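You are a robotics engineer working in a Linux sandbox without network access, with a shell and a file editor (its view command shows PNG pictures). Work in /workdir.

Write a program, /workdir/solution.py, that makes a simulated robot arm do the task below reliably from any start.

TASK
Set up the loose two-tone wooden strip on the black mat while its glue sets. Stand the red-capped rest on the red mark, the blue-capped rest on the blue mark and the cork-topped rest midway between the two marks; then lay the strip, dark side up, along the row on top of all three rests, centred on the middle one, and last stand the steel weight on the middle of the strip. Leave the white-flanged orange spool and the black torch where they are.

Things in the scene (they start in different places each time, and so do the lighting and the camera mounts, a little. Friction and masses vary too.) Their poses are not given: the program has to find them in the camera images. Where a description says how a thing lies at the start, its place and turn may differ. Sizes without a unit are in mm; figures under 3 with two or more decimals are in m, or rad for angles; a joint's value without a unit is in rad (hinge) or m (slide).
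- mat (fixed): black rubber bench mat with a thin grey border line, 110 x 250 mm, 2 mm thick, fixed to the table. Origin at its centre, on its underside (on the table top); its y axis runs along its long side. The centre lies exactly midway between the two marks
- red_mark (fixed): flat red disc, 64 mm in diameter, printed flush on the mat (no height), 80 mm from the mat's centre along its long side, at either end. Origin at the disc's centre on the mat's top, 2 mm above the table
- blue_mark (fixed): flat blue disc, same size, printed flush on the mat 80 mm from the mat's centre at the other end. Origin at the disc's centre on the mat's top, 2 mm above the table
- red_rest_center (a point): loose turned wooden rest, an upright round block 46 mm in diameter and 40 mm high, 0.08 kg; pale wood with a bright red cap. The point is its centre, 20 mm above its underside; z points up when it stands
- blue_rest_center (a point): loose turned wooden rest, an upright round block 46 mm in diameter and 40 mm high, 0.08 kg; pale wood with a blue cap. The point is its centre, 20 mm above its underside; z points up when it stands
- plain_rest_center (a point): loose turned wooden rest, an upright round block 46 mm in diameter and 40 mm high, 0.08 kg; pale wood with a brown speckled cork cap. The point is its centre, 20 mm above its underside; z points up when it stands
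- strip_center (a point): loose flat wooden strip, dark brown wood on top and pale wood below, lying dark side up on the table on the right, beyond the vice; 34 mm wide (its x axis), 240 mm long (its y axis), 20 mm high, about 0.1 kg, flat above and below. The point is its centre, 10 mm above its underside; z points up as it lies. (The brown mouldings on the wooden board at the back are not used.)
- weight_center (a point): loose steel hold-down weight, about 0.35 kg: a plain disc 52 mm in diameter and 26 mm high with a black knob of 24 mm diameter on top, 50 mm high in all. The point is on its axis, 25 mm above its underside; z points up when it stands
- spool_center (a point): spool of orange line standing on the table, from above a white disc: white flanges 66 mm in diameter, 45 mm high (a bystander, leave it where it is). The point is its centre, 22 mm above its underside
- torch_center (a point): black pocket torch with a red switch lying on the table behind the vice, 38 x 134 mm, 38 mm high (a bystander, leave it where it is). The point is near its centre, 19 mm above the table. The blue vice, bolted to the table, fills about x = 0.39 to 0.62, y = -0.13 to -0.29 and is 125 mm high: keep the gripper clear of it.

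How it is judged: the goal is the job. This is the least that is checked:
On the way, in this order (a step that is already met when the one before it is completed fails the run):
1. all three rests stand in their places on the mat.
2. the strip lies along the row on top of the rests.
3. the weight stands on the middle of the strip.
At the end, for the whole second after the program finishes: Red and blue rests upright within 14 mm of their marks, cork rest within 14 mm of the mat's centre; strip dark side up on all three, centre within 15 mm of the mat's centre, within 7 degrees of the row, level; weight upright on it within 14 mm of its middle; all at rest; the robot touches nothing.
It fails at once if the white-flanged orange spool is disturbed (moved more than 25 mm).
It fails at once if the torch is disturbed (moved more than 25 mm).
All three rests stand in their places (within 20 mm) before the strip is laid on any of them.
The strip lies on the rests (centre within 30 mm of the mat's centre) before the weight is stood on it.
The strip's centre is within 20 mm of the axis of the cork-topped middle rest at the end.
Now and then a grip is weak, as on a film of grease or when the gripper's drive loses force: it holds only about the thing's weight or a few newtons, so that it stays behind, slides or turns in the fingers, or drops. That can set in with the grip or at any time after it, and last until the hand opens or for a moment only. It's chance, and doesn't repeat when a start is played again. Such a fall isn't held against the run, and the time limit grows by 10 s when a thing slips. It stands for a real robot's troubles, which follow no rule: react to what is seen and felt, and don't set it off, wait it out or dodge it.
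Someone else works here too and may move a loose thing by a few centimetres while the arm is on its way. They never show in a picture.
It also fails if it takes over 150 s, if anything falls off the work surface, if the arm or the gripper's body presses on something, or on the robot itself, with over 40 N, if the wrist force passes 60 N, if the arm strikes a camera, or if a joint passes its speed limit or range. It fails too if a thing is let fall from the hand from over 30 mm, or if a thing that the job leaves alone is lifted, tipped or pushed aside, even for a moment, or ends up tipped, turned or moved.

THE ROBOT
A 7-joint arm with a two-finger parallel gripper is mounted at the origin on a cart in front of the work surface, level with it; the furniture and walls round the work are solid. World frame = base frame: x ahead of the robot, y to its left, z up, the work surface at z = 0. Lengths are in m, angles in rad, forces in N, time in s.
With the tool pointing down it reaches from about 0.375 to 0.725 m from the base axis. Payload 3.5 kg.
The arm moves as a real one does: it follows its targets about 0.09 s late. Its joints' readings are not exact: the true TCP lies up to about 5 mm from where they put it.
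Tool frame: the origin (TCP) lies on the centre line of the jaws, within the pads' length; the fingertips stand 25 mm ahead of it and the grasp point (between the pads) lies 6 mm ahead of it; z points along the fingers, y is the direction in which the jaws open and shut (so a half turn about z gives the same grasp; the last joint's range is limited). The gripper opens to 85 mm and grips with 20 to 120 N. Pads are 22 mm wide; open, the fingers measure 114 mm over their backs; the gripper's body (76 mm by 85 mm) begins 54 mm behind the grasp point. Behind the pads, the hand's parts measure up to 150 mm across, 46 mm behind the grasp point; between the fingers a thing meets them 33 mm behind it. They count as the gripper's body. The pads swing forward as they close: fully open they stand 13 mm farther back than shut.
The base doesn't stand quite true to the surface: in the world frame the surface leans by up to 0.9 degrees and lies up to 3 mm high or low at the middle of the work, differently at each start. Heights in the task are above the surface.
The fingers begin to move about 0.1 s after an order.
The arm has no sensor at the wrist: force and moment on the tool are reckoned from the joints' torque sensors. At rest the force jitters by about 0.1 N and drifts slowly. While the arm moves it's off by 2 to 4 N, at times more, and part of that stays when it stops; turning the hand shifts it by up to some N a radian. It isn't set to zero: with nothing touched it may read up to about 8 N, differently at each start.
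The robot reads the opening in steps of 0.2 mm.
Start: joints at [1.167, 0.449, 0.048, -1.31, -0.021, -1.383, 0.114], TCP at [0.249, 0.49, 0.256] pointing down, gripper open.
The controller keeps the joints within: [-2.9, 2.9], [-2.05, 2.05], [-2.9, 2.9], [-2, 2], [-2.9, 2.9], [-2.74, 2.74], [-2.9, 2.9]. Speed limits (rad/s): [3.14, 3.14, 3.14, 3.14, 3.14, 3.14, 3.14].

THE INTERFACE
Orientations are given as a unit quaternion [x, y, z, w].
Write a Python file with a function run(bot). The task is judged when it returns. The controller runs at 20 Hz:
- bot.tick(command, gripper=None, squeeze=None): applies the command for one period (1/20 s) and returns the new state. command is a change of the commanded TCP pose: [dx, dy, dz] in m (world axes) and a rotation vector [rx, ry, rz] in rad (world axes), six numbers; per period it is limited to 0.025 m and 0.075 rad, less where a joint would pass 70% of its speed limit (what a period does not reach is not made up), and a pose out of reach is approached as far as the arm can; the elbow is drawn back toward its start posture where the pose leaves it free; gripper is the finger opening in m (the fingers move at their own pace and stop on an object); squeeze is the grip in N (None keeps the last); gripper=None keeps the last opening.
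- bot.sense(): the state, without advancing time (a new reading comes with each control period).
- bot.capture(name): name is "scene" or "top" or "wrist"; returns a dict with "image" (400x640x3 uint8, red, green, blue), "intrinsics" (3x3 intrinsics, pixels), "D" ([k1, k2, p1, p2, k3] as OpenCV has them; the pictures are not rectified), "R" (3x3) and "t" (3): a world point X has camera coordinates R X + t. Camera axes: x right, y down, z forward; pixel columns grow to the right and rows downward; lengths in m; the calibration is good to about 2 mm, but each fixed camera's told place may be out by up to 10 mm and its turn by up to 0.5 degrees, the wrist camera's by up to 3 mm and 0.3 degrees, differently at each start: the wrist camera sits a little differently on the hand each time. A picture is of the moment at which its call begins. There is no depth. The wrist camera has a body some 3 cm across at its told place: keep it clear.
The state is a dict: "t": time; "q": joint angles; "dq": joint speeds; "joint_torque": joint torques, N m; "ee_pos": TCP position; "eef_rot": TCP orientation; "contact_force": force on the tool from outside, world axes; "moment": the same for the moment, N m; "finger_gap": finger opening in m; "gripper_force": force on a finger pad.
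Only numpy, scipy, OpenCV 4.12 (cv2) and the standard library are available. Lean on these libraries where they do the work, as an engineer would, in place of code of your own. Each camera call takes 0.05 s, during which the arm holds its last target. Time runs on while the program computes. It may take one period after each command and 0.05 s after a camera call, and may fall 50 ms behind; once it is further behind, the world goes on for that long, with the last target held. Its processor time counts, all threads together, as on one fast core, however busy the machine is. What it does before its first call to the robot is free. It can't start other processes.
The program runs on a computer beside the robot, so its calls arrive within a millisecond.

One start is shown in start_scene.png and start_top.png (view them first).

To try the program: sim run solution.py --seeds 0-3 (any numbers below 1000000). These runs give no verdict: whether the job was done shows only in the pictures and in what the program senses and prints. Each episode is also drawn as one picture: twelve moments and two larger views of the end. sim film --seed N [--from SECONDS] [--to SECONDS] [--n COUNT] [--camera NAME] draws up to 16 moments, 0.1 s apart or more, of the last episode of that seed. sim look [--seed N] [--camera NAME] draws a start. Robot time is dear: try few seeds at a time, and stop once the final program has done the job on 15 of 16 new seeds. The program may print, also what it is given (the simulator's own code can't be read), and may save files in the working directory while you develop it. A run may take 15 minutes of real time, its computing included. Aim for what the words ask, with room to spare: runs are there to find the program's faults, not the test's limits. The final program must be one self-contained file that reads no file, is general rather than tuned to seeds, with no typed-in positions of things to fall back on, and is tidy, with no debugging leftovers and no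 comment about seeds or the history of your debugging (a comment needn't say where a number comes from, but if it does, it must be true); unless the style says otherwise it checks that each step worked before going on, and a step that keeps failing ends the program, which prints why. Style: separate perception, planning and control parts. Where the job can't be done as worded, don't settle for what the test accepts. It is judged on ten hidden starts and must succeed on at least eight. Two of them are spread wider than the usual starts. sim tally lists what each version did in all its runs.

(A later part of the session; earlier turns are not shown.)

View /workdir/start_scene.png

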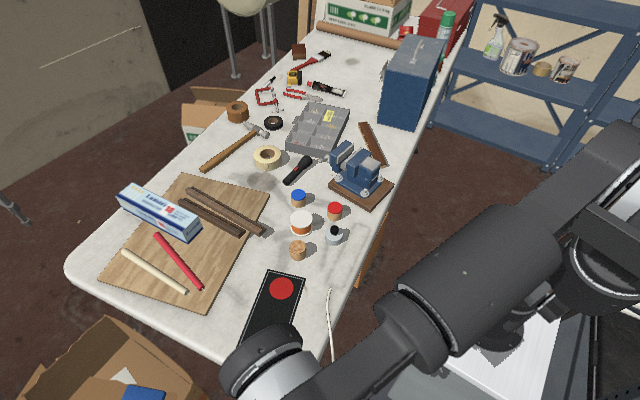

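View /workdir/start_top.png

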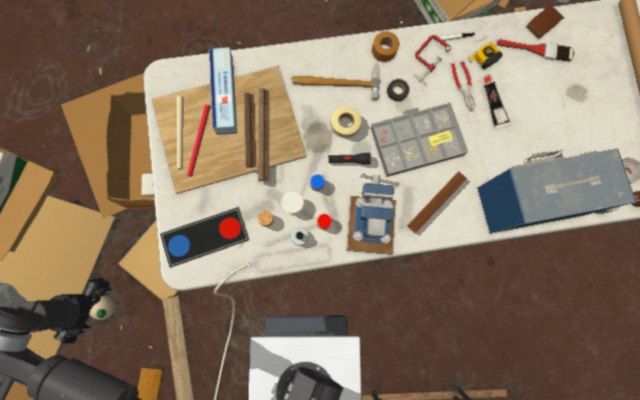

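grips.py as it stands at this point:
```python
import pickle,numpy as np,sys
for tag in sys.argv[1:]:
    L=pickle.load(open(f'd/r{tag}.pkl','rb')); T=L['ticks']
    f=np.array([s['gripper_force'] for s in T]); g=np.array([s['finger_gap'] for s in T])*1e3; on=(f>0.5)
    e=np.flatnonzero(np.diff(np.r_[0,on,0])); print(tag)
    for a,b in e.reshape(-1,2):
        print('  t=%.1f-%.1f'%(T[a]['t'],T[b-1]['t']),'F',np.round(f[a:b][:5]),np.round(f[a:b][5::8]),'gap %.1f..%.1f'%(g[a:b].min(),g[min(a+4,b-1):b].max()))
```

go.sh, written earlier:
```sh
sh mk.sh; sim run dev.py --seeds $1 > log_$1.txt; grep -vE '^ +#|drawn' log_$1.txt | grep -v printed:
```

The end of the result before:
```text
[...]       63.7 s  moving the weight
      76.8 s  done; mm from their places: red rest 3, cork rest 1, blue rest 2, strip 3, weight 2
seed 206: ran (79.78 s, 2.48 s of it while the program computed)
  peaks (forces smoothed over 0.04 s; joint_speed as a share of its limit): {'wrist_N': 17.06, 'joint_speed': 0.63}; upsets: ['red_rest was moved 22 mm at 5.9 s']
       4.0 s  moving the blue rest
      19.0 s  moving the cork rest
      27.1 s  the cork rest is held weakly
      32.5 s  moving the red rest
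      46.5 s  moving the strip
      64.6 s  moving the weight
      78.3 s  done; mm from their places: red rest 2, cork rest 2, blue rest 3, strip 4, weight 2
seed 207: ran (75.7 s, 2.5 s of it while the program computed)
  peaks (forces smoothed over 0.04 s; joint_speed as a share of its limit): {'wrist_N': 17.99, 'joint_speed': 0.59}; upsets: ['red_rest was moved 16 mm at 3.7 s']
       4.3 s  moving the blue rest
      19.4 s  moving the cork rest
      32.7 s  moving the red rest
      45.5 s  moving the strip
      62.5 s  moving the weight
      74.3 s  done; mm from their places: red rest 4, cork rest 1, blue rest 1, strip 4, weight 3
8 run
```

```bash
cd /workdir; cat > ends.py <<'E'
import sys,re,cv2,numpy as np
ims=[]
for s,f in re.findall(r'seed (\d+) drawn, picture: (\S+)',open(sys.argv[1]).read()):
    im=cv2.imread(f)[675:].copy(); cv2.putText(im,s,(120,30),0,1,(0,255,255),2); ims.append(cv2.resize(im,None,fx=.8,fy=.8,interpolation=cv2.INTER_AREA))
cv2.imwrite('m.png',np.vstack([np.hstack(ims[i:i+2]) for i in range(0,len(ims),2)]))
E
python3 ends.py fin2.txt; sh go.sh 201; sh go.sh 203; python3 grips.py $(cat log_201.txt log_203.txt | grep tag | awk '{print $2}') | grep -v '\[\]'
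```

View /workdir/m.png

```text
seed 201: ran (79.95 s, 2.8 s of it while the program computed)
  peaks (forces smoothed over 0.04 s; joint_speed as a share of its limit): {'wrist_N': 15.53, 'joint_speed': 0.55}
    tag 655
       3.9 s  moving the red rest
      18.2 s  moving the cork rest
      32.9 s  moving the blue rest
      47.7 s  moving the strip
      65.8 s  moving the weight
      78.4 s  done; mm from their places: red rest 3, cork rest 2, blue rest 4, strip 1, weight 3
1 run
seed 203: ran (81.5 s, 3.4 s of it while the program computed)
  peaks (forces smoothed over 0.04 s; joint_speed as a share of its limit): {'wrist_N': 18.35, 'joint_speed': 0.53}; upsets: ['red_rest was moved 23 mm at 5.3 s']
    tag 10559
       4.3 s  moving the red rest
      20.6 s  moving the cork rest
      35.7 s  moving the blue rest
      50.0 s  moving the strip
      67.9 s  moving the weight
      76.0 s  the weight is held weakly
      79.9 s  done; mm from their places: red rest 3, cork rest 2, blue rest 5, strip 4, weight 3
1 run
655
  t=8.8-14.7 F [41. 41. 41. 41. 41.] [41. 41. 41. 41. 41. 41. 41. 41. 41. 41. 41. 41. 41. 41.] gap 44.7..44.8
  t=23.4-29.4 F [42. 42. 41. 41. 41.] [41. 41. 41. 41. 41. 41. 41. 41. 41. 41. 41. 41. 41. 41. 42.] gap 44.7..44.7
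  t=38.2-44.2 F [42. 41. 41. 41. 41.] [41. 41. 41. 41. 41. 41. 41. 41. 41. 41. 41. 41. 41. 41. 42.] gap 44.7..44.7
  t=55.9-62.3 F [62. 62. 62. 62. 62.] [62. 62. 62. 62. 62. 62. 62. 62. 62. 62. 62. 62. 62. 62. 62. 63.] gap 32.5..32.5
  t=70.8-75.2 F [57. 59. 59. 59. 59.] [59. 59. 59. 59. 59. 59. 59. 59. 59. 59. 60.] gap 21.6..21.6
10559
  t=9.6-16.3 F [41. 40. 40. 40. 40.] [40. 41. 41. 41. 41. 41. 41. 41. 41. 41. 41. 41. 41. 41. 41. 41.] gap 44.7..44.8
  t=25.9-32.2 F [ 1. 42. 41. 41. 41.] [41. 41. 41. 41. 41. 41. 41. 41. 41. 41. 41. 41. 41. 41. 41.] gap 44.7..44.7
  t=40.8-46.5 F [41. 41. 41. 41. 41.] [41. 41. 41. 41. 41. 41. 41. 41. 41. 41. 41. 41. 41. 42.] gap 44.8..44.8
  t=58.1-64.4 F [62. 62. 62. 62. 62.] [62. 62. 62. 62. 62. 62. 62. 62. 62. 62. 62. 62. 62. 62. 62.] gap 32.5..32.5
  t=72.9-76.7 F [59. 59. 59. 59. 59.] [59. 49. 49. 48. 60. 60. 60. 60. 60.] gap 21.6..22.0
```

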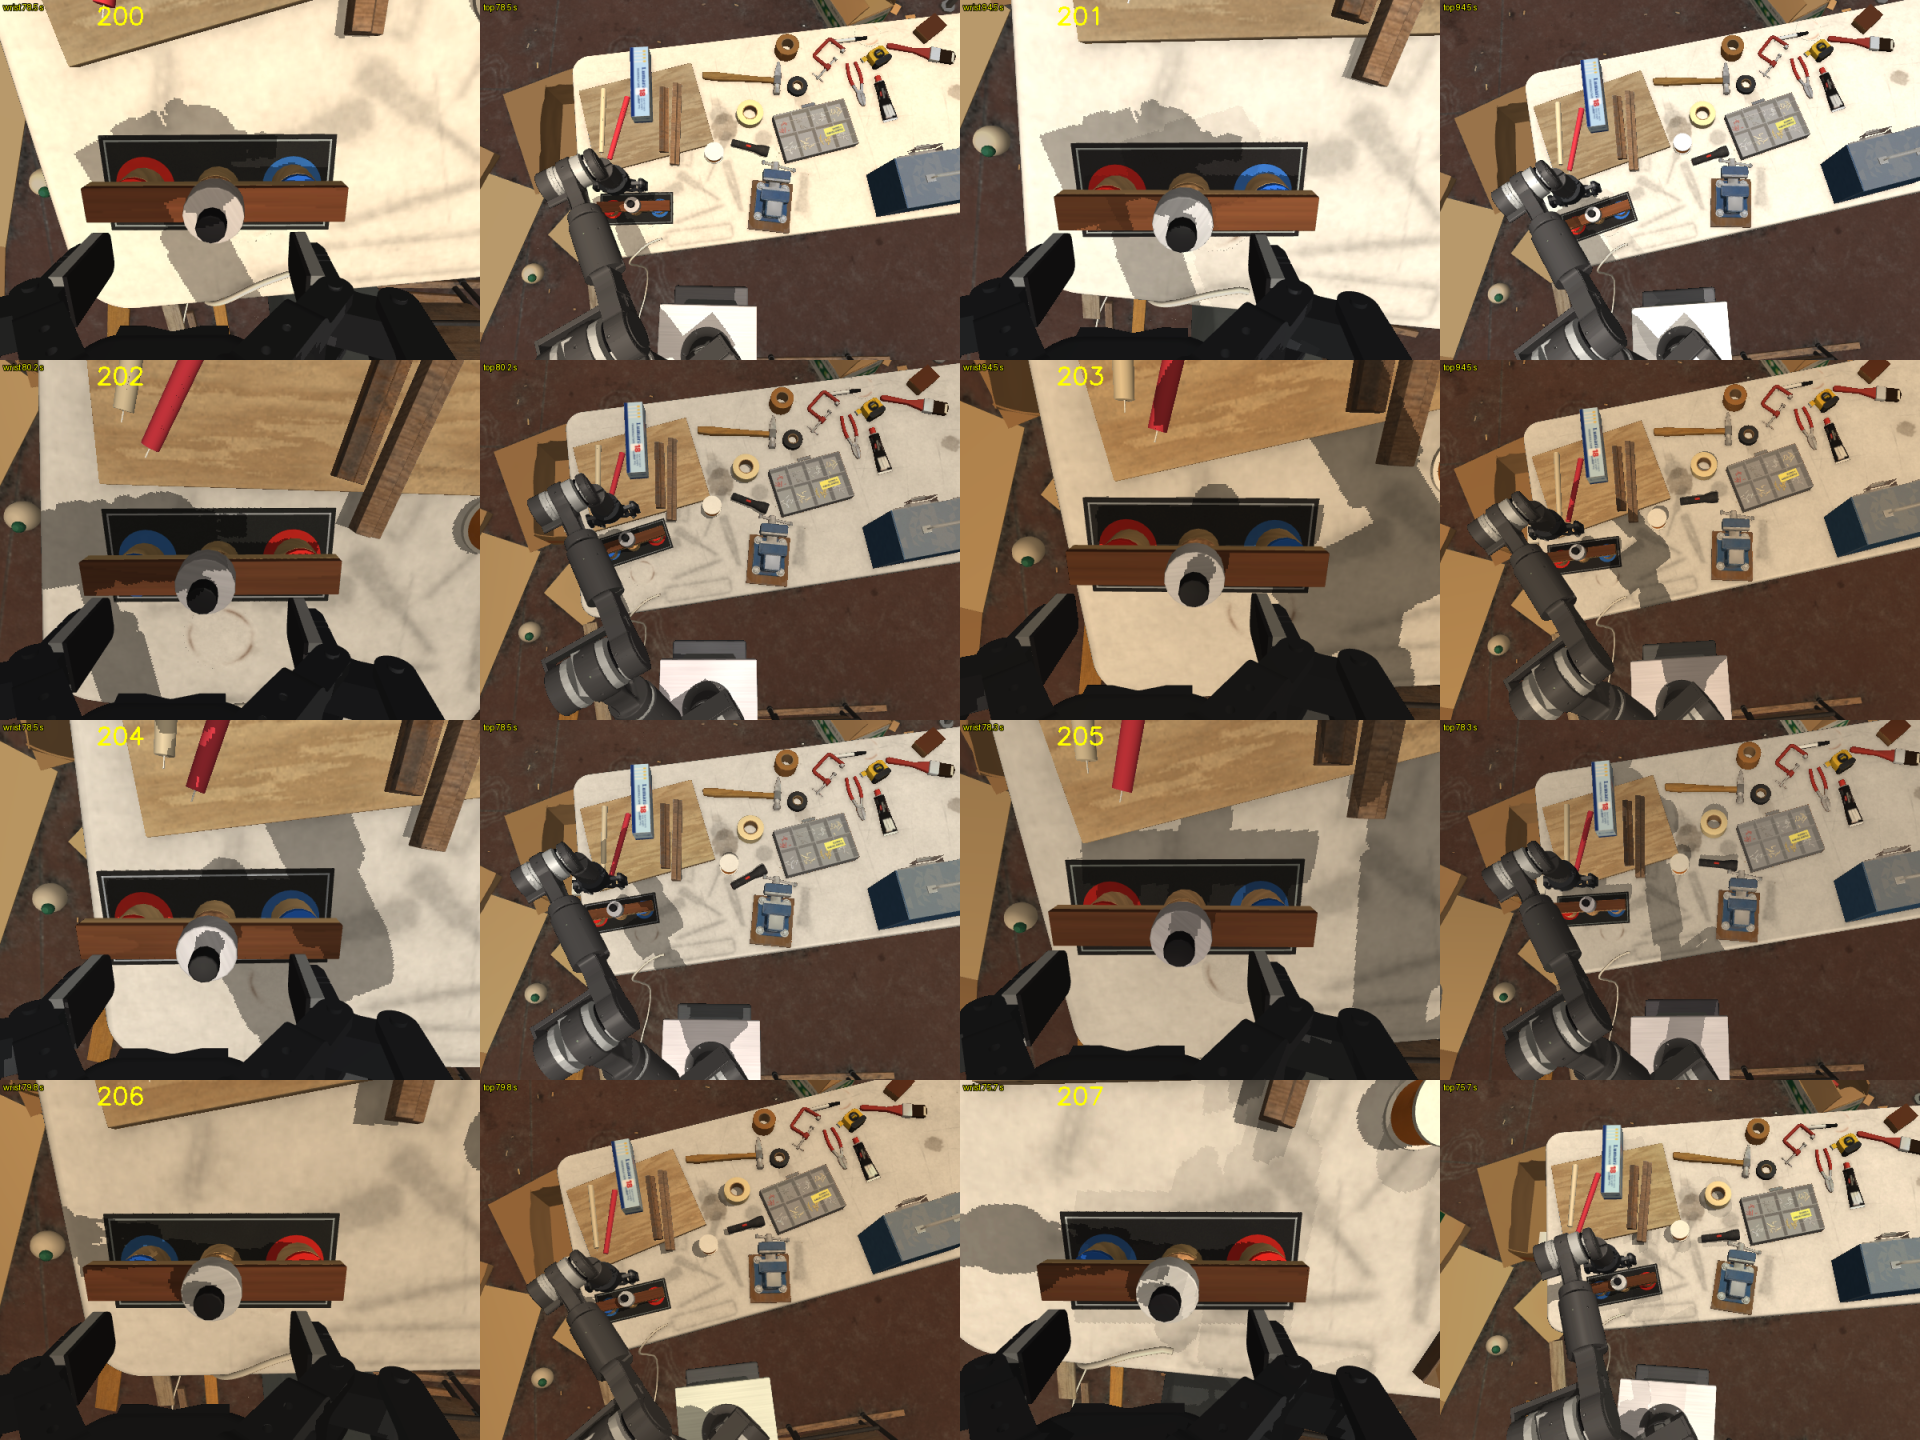

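```bash
cd /workdir; md5sum solution.py; sim run solution.py --seeds 208-215 | tee fin3.txt | grep -vE 'printed:|drawn'; python3 ends.py fin3.txt
```

View /workdir/m.png

```text
710f827bbd5aa3f8d76e8fe154e32ddc  solution.py
seed 208: ran (82.68 s, 2.42 s of it while the program computed)
  peaks (forces smoothed over 0.04 s; joint_speed as a share of its limit): {'wrist_N': 16.92, 'joint_speed': 0.6}
       4.1 s  moving the blue rest
      19.7 s  moving the cork rest
      26.2 s  cork rest: the grip was weak, so it was put back
      27.0 s  moving the cork rest
      38.2 s  moving the red rest
      50.1 s  moving the strip
      68.2 s  moving the weight
      81.2 s  done; mm from their places: red rest 3, cork rest 1, blue rest 3, strip 4, weight 1
seed 209: ran (78.18 s, 2.62 s of it while the program computed)
  peaks (forces smoothed over 0.04 s; joint_speed as a share of its limit): {'wrist_N': 22.27, 'joint_speed': 0.47}
       4.0 s  moving the red rest
      18.4 s  moving the cork rest
      31.9 s  moving the blue rest
      46.4 s  moving the strip
      64.5 s  moving the weight
      76.7 s  done; mm from their places: red rest 2, cork rest 2, blue rest 1, strip 1, weight 3
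seed 210: ran (80.23 s, 1.68 s of it while the program computed)
  peaks (forces smoothed over 0.04 s; joint_speed as a share of its limit): {'wrist_N': 13.95, 'joint_speed': 0.61}; upsets: ['red_rest was moved 23 mm at 5.8 s']
       3.3 s  moving the blue rest
      17.8 s  moving the cork rest
      31.3 s  moving the red rest
      45.7 s  moving the strip
      64.0 s  moving the weight
      78.7 s  done; mm from their places: red rest 2, cork rest 4, blue rest 5, strip 3, weight 2
seed 211: ran (79.83 s, 3.23 s of it while the program computed)
  peaks (forces smoothed over 0.04 s; joint_speed as a share of its limit): {'wrist_N': 19.37, 'joint_speed': 0.66}; upsets: ['red_rest was moved 22 mm at 5.4 s']
       4.9 s  moving the red rest
      18.0 s  moving the cork rest
      32.6 s  moving the blue rest
      46.1 s  moving the strip
      64.7 s  moving the weight
      78.3 s  done; mm from their places: red rest 3, cork rest 1, blue rest 2, strip 3, weight 2
seed 212: ran (78.76 s, 3.31 s of it while the program computed)
  peaks (forces smoothed over 0.04 s; joint_speed as a share of its limit): {'wrist_N': 17.66, 'joint_speed': 0.57}
       4.7 s  moving the blue rest
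      18.3 s  moving the cork rest
      32.0 s  moving the red rest
      45.4 s  moving the strip
      63.8 s  moving the weight
      77.3 s  done; mm from their places: red rest 3, cork rest 3, blue rest 7, strip 6, weight 1
seed 213: ran (78.65 s, 1.6 s of it while the program computed)
  peaks (forces smoothed over 0.04 s; joint_speed as a share of its limit): {'wrist_N': 15.88, 'joint_speed': 0.67}
       3.0 s  moving the red rest
      17.7 s  moving the cork rest
      32.4 s  moving the blue rest
      45.2 s  moving the strip
      63.1 s  moving the weight
      77.2 s  done; mm from their places: red rest 3, cork rest 2, blue rest 1, strip 1, weight 2
seed 214: ran (78.68 s, 2.77 s of it while the program computed)
  peaks (forces smoothed over 0.04 s; joint_speed as a share of its limit): {'wrist_N': 17.86, 'joint_speed': 0.49}; upsets: ['red_rest was moved 24 mm at 4.9 s']
       4.2 s  moving the blue rest
      18.9 s  moving the cork rest
      32.1 s  moving the red rest
      45.1 s  moving the strip
      63.2 s  moving the weight
      77.2 s  done; mm from their places: red rest 3, cork rest 1, blue rest 3, strip 4, weight 3
seed 215: ran (92.97 s, 3.37 s of it while the program computed)
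  peaks (forces smoothed over 0.04 s; joint_speed as a share of its limit): {'wrist_N': 16.41, 'joint_speed': 0.69}; upsets: ['red_rest was moved 25 mm at 5.2 s']
       4.9 s  moving the red rest
      18.3 s  moving the cork rest
      32.0 s  moving the blue rest
      45.1 s  moving the strip
      54.9 s  strip: the grip was weak, so it was put back
      55.7 s  moving the strip
      62.6 s  strip: the grip was weak, so it was put back
      63.4 s  moving the strip
      78.6 s  moving the weight
      91.5 s  done; mm from their places: red rest 4, cork rest 2, blue rest 1, strip 1, weight 3
8 run
```

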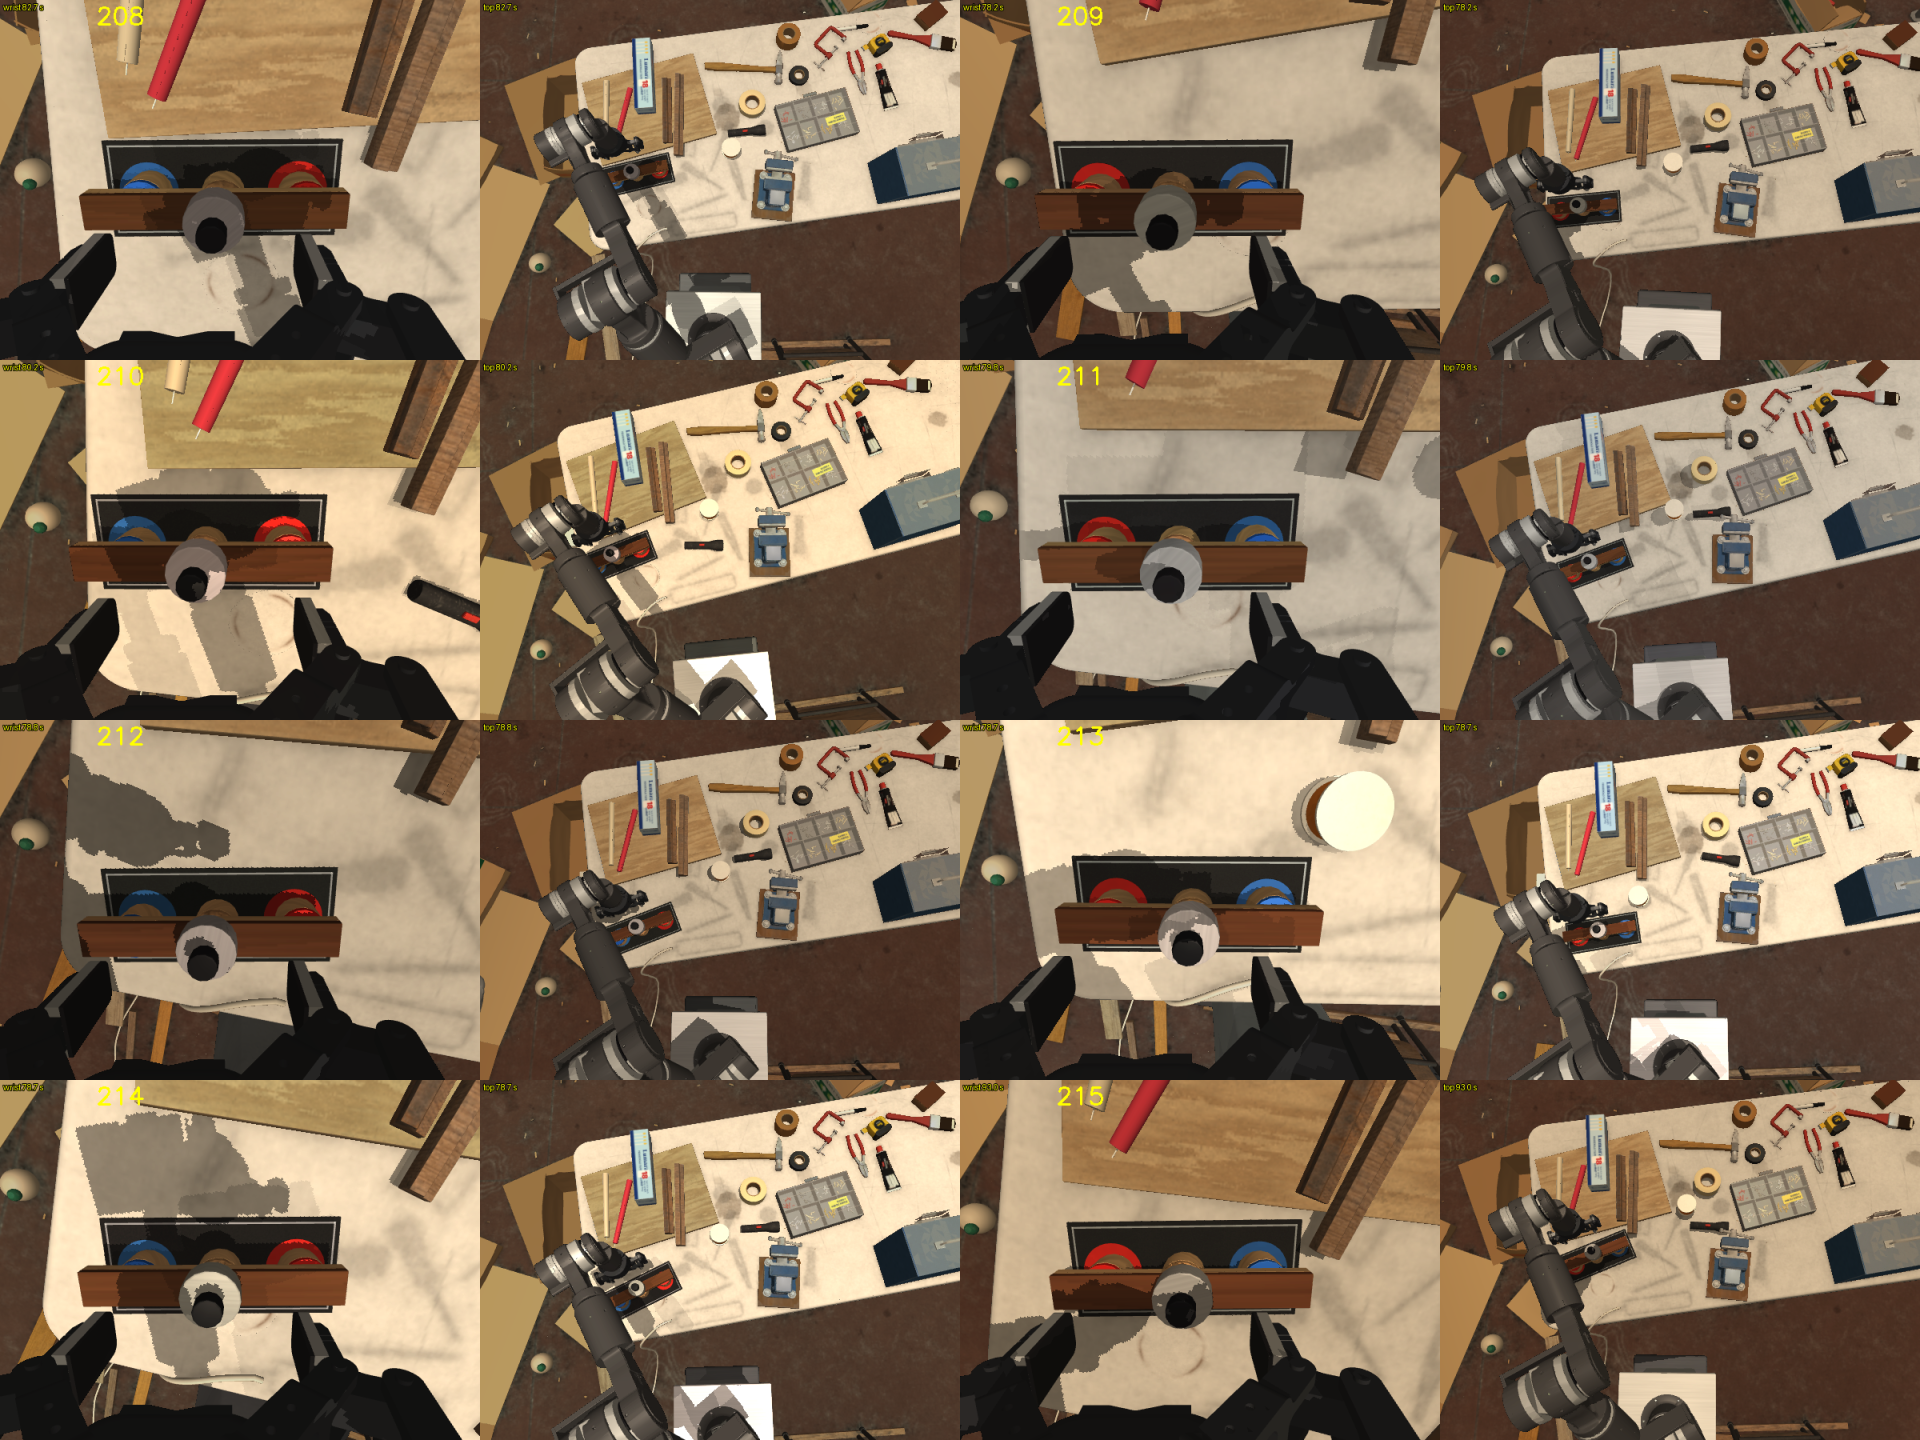

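```bash
cd /workdir; f=$(sim look --seed 210 --camera top | awk '{print $2}'); cp $f m2.png; sim tally | tail -25; md5sum solution.py; grep -niE 'seed|debug|pickle|open\(' solution.py
```

View /workdir/m2.png

```text
versions 1-7: 42 runs
version 8, inj.py: 1 runs, on seeds 16; peak wrist force 17 N, highest fall 44 mm, largest shift of a thing to be left alone 0 mm
version 9, inj.py: 1 runs, on seeds 17; peak wrist force 17 N, highest fall 598 mm, largest shift of a thing to be left alone 0 mm
version 10, drop.py: 1 runs, on seeds 18; peak wrist force 17 N, highest fall 42 mm, largest shift of a thing to be left alone 0 mm
version 11, inj.py: 1 runs, on seeds 19; peak wrist force 60 N, highest fall 49 mm, largest shift of a thing to be left alone 0 mm
version 12, inj.py: 1 runs, on seeds 24; peak wrist force 22 N, highest fall 6 mm, largest shift of a thing to be left alone 0 mm
version 13, inj.py: 1 runs, on seeds 25; peak wrist force 20 N, highest fall 60 mm, largest shift of a thing to be left alone 0 mm
version 14, inj.py: 1 runs, on seeds 26; peak wrist force 18 N, highest fall 30 mm, largest shift of a thing to be left alone 0 mm
version 15, solution.py: 8 runs, on seeds 100-107; peak wrist force 18 N, highest fall 0 mm, largest shift of a thing to be left alone 0 mm
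version 16, dev.py: 2 runs, on seeds 104,106; peak wrist force 15 N, highest fall 0 mm, largest shift of a thing to be left alone 0 mm
version 17, dev.py: 1 runs, on seeds 101; peak wrist force 18 N, highest fall 0 mm, largest shift of a thing to be left alone 0 mm
version 18, solution.py as it stands: 16 runs, on seeds 200-215; peak wrist force 22 N, highest fall 0 mm, largest shift of a thing to be left alone 0 mm
version 19, dev.py: 2 runs, on seeds 201,203; peak wrist force 18 N, highest fall 0 mm, largest shift of a thing to be left alone 0 mm
710f827bbd5aa3f8d76e8fe154e32ddc  solution.py
```

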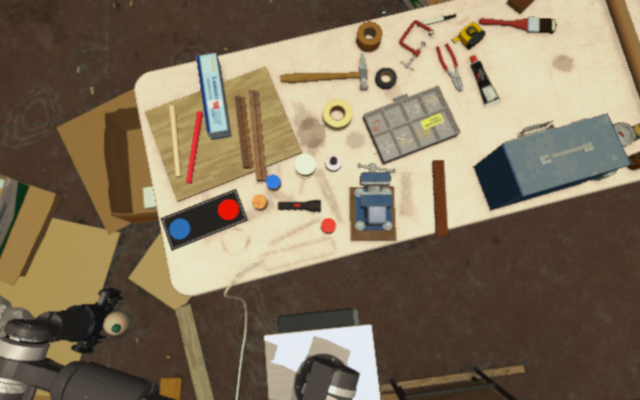

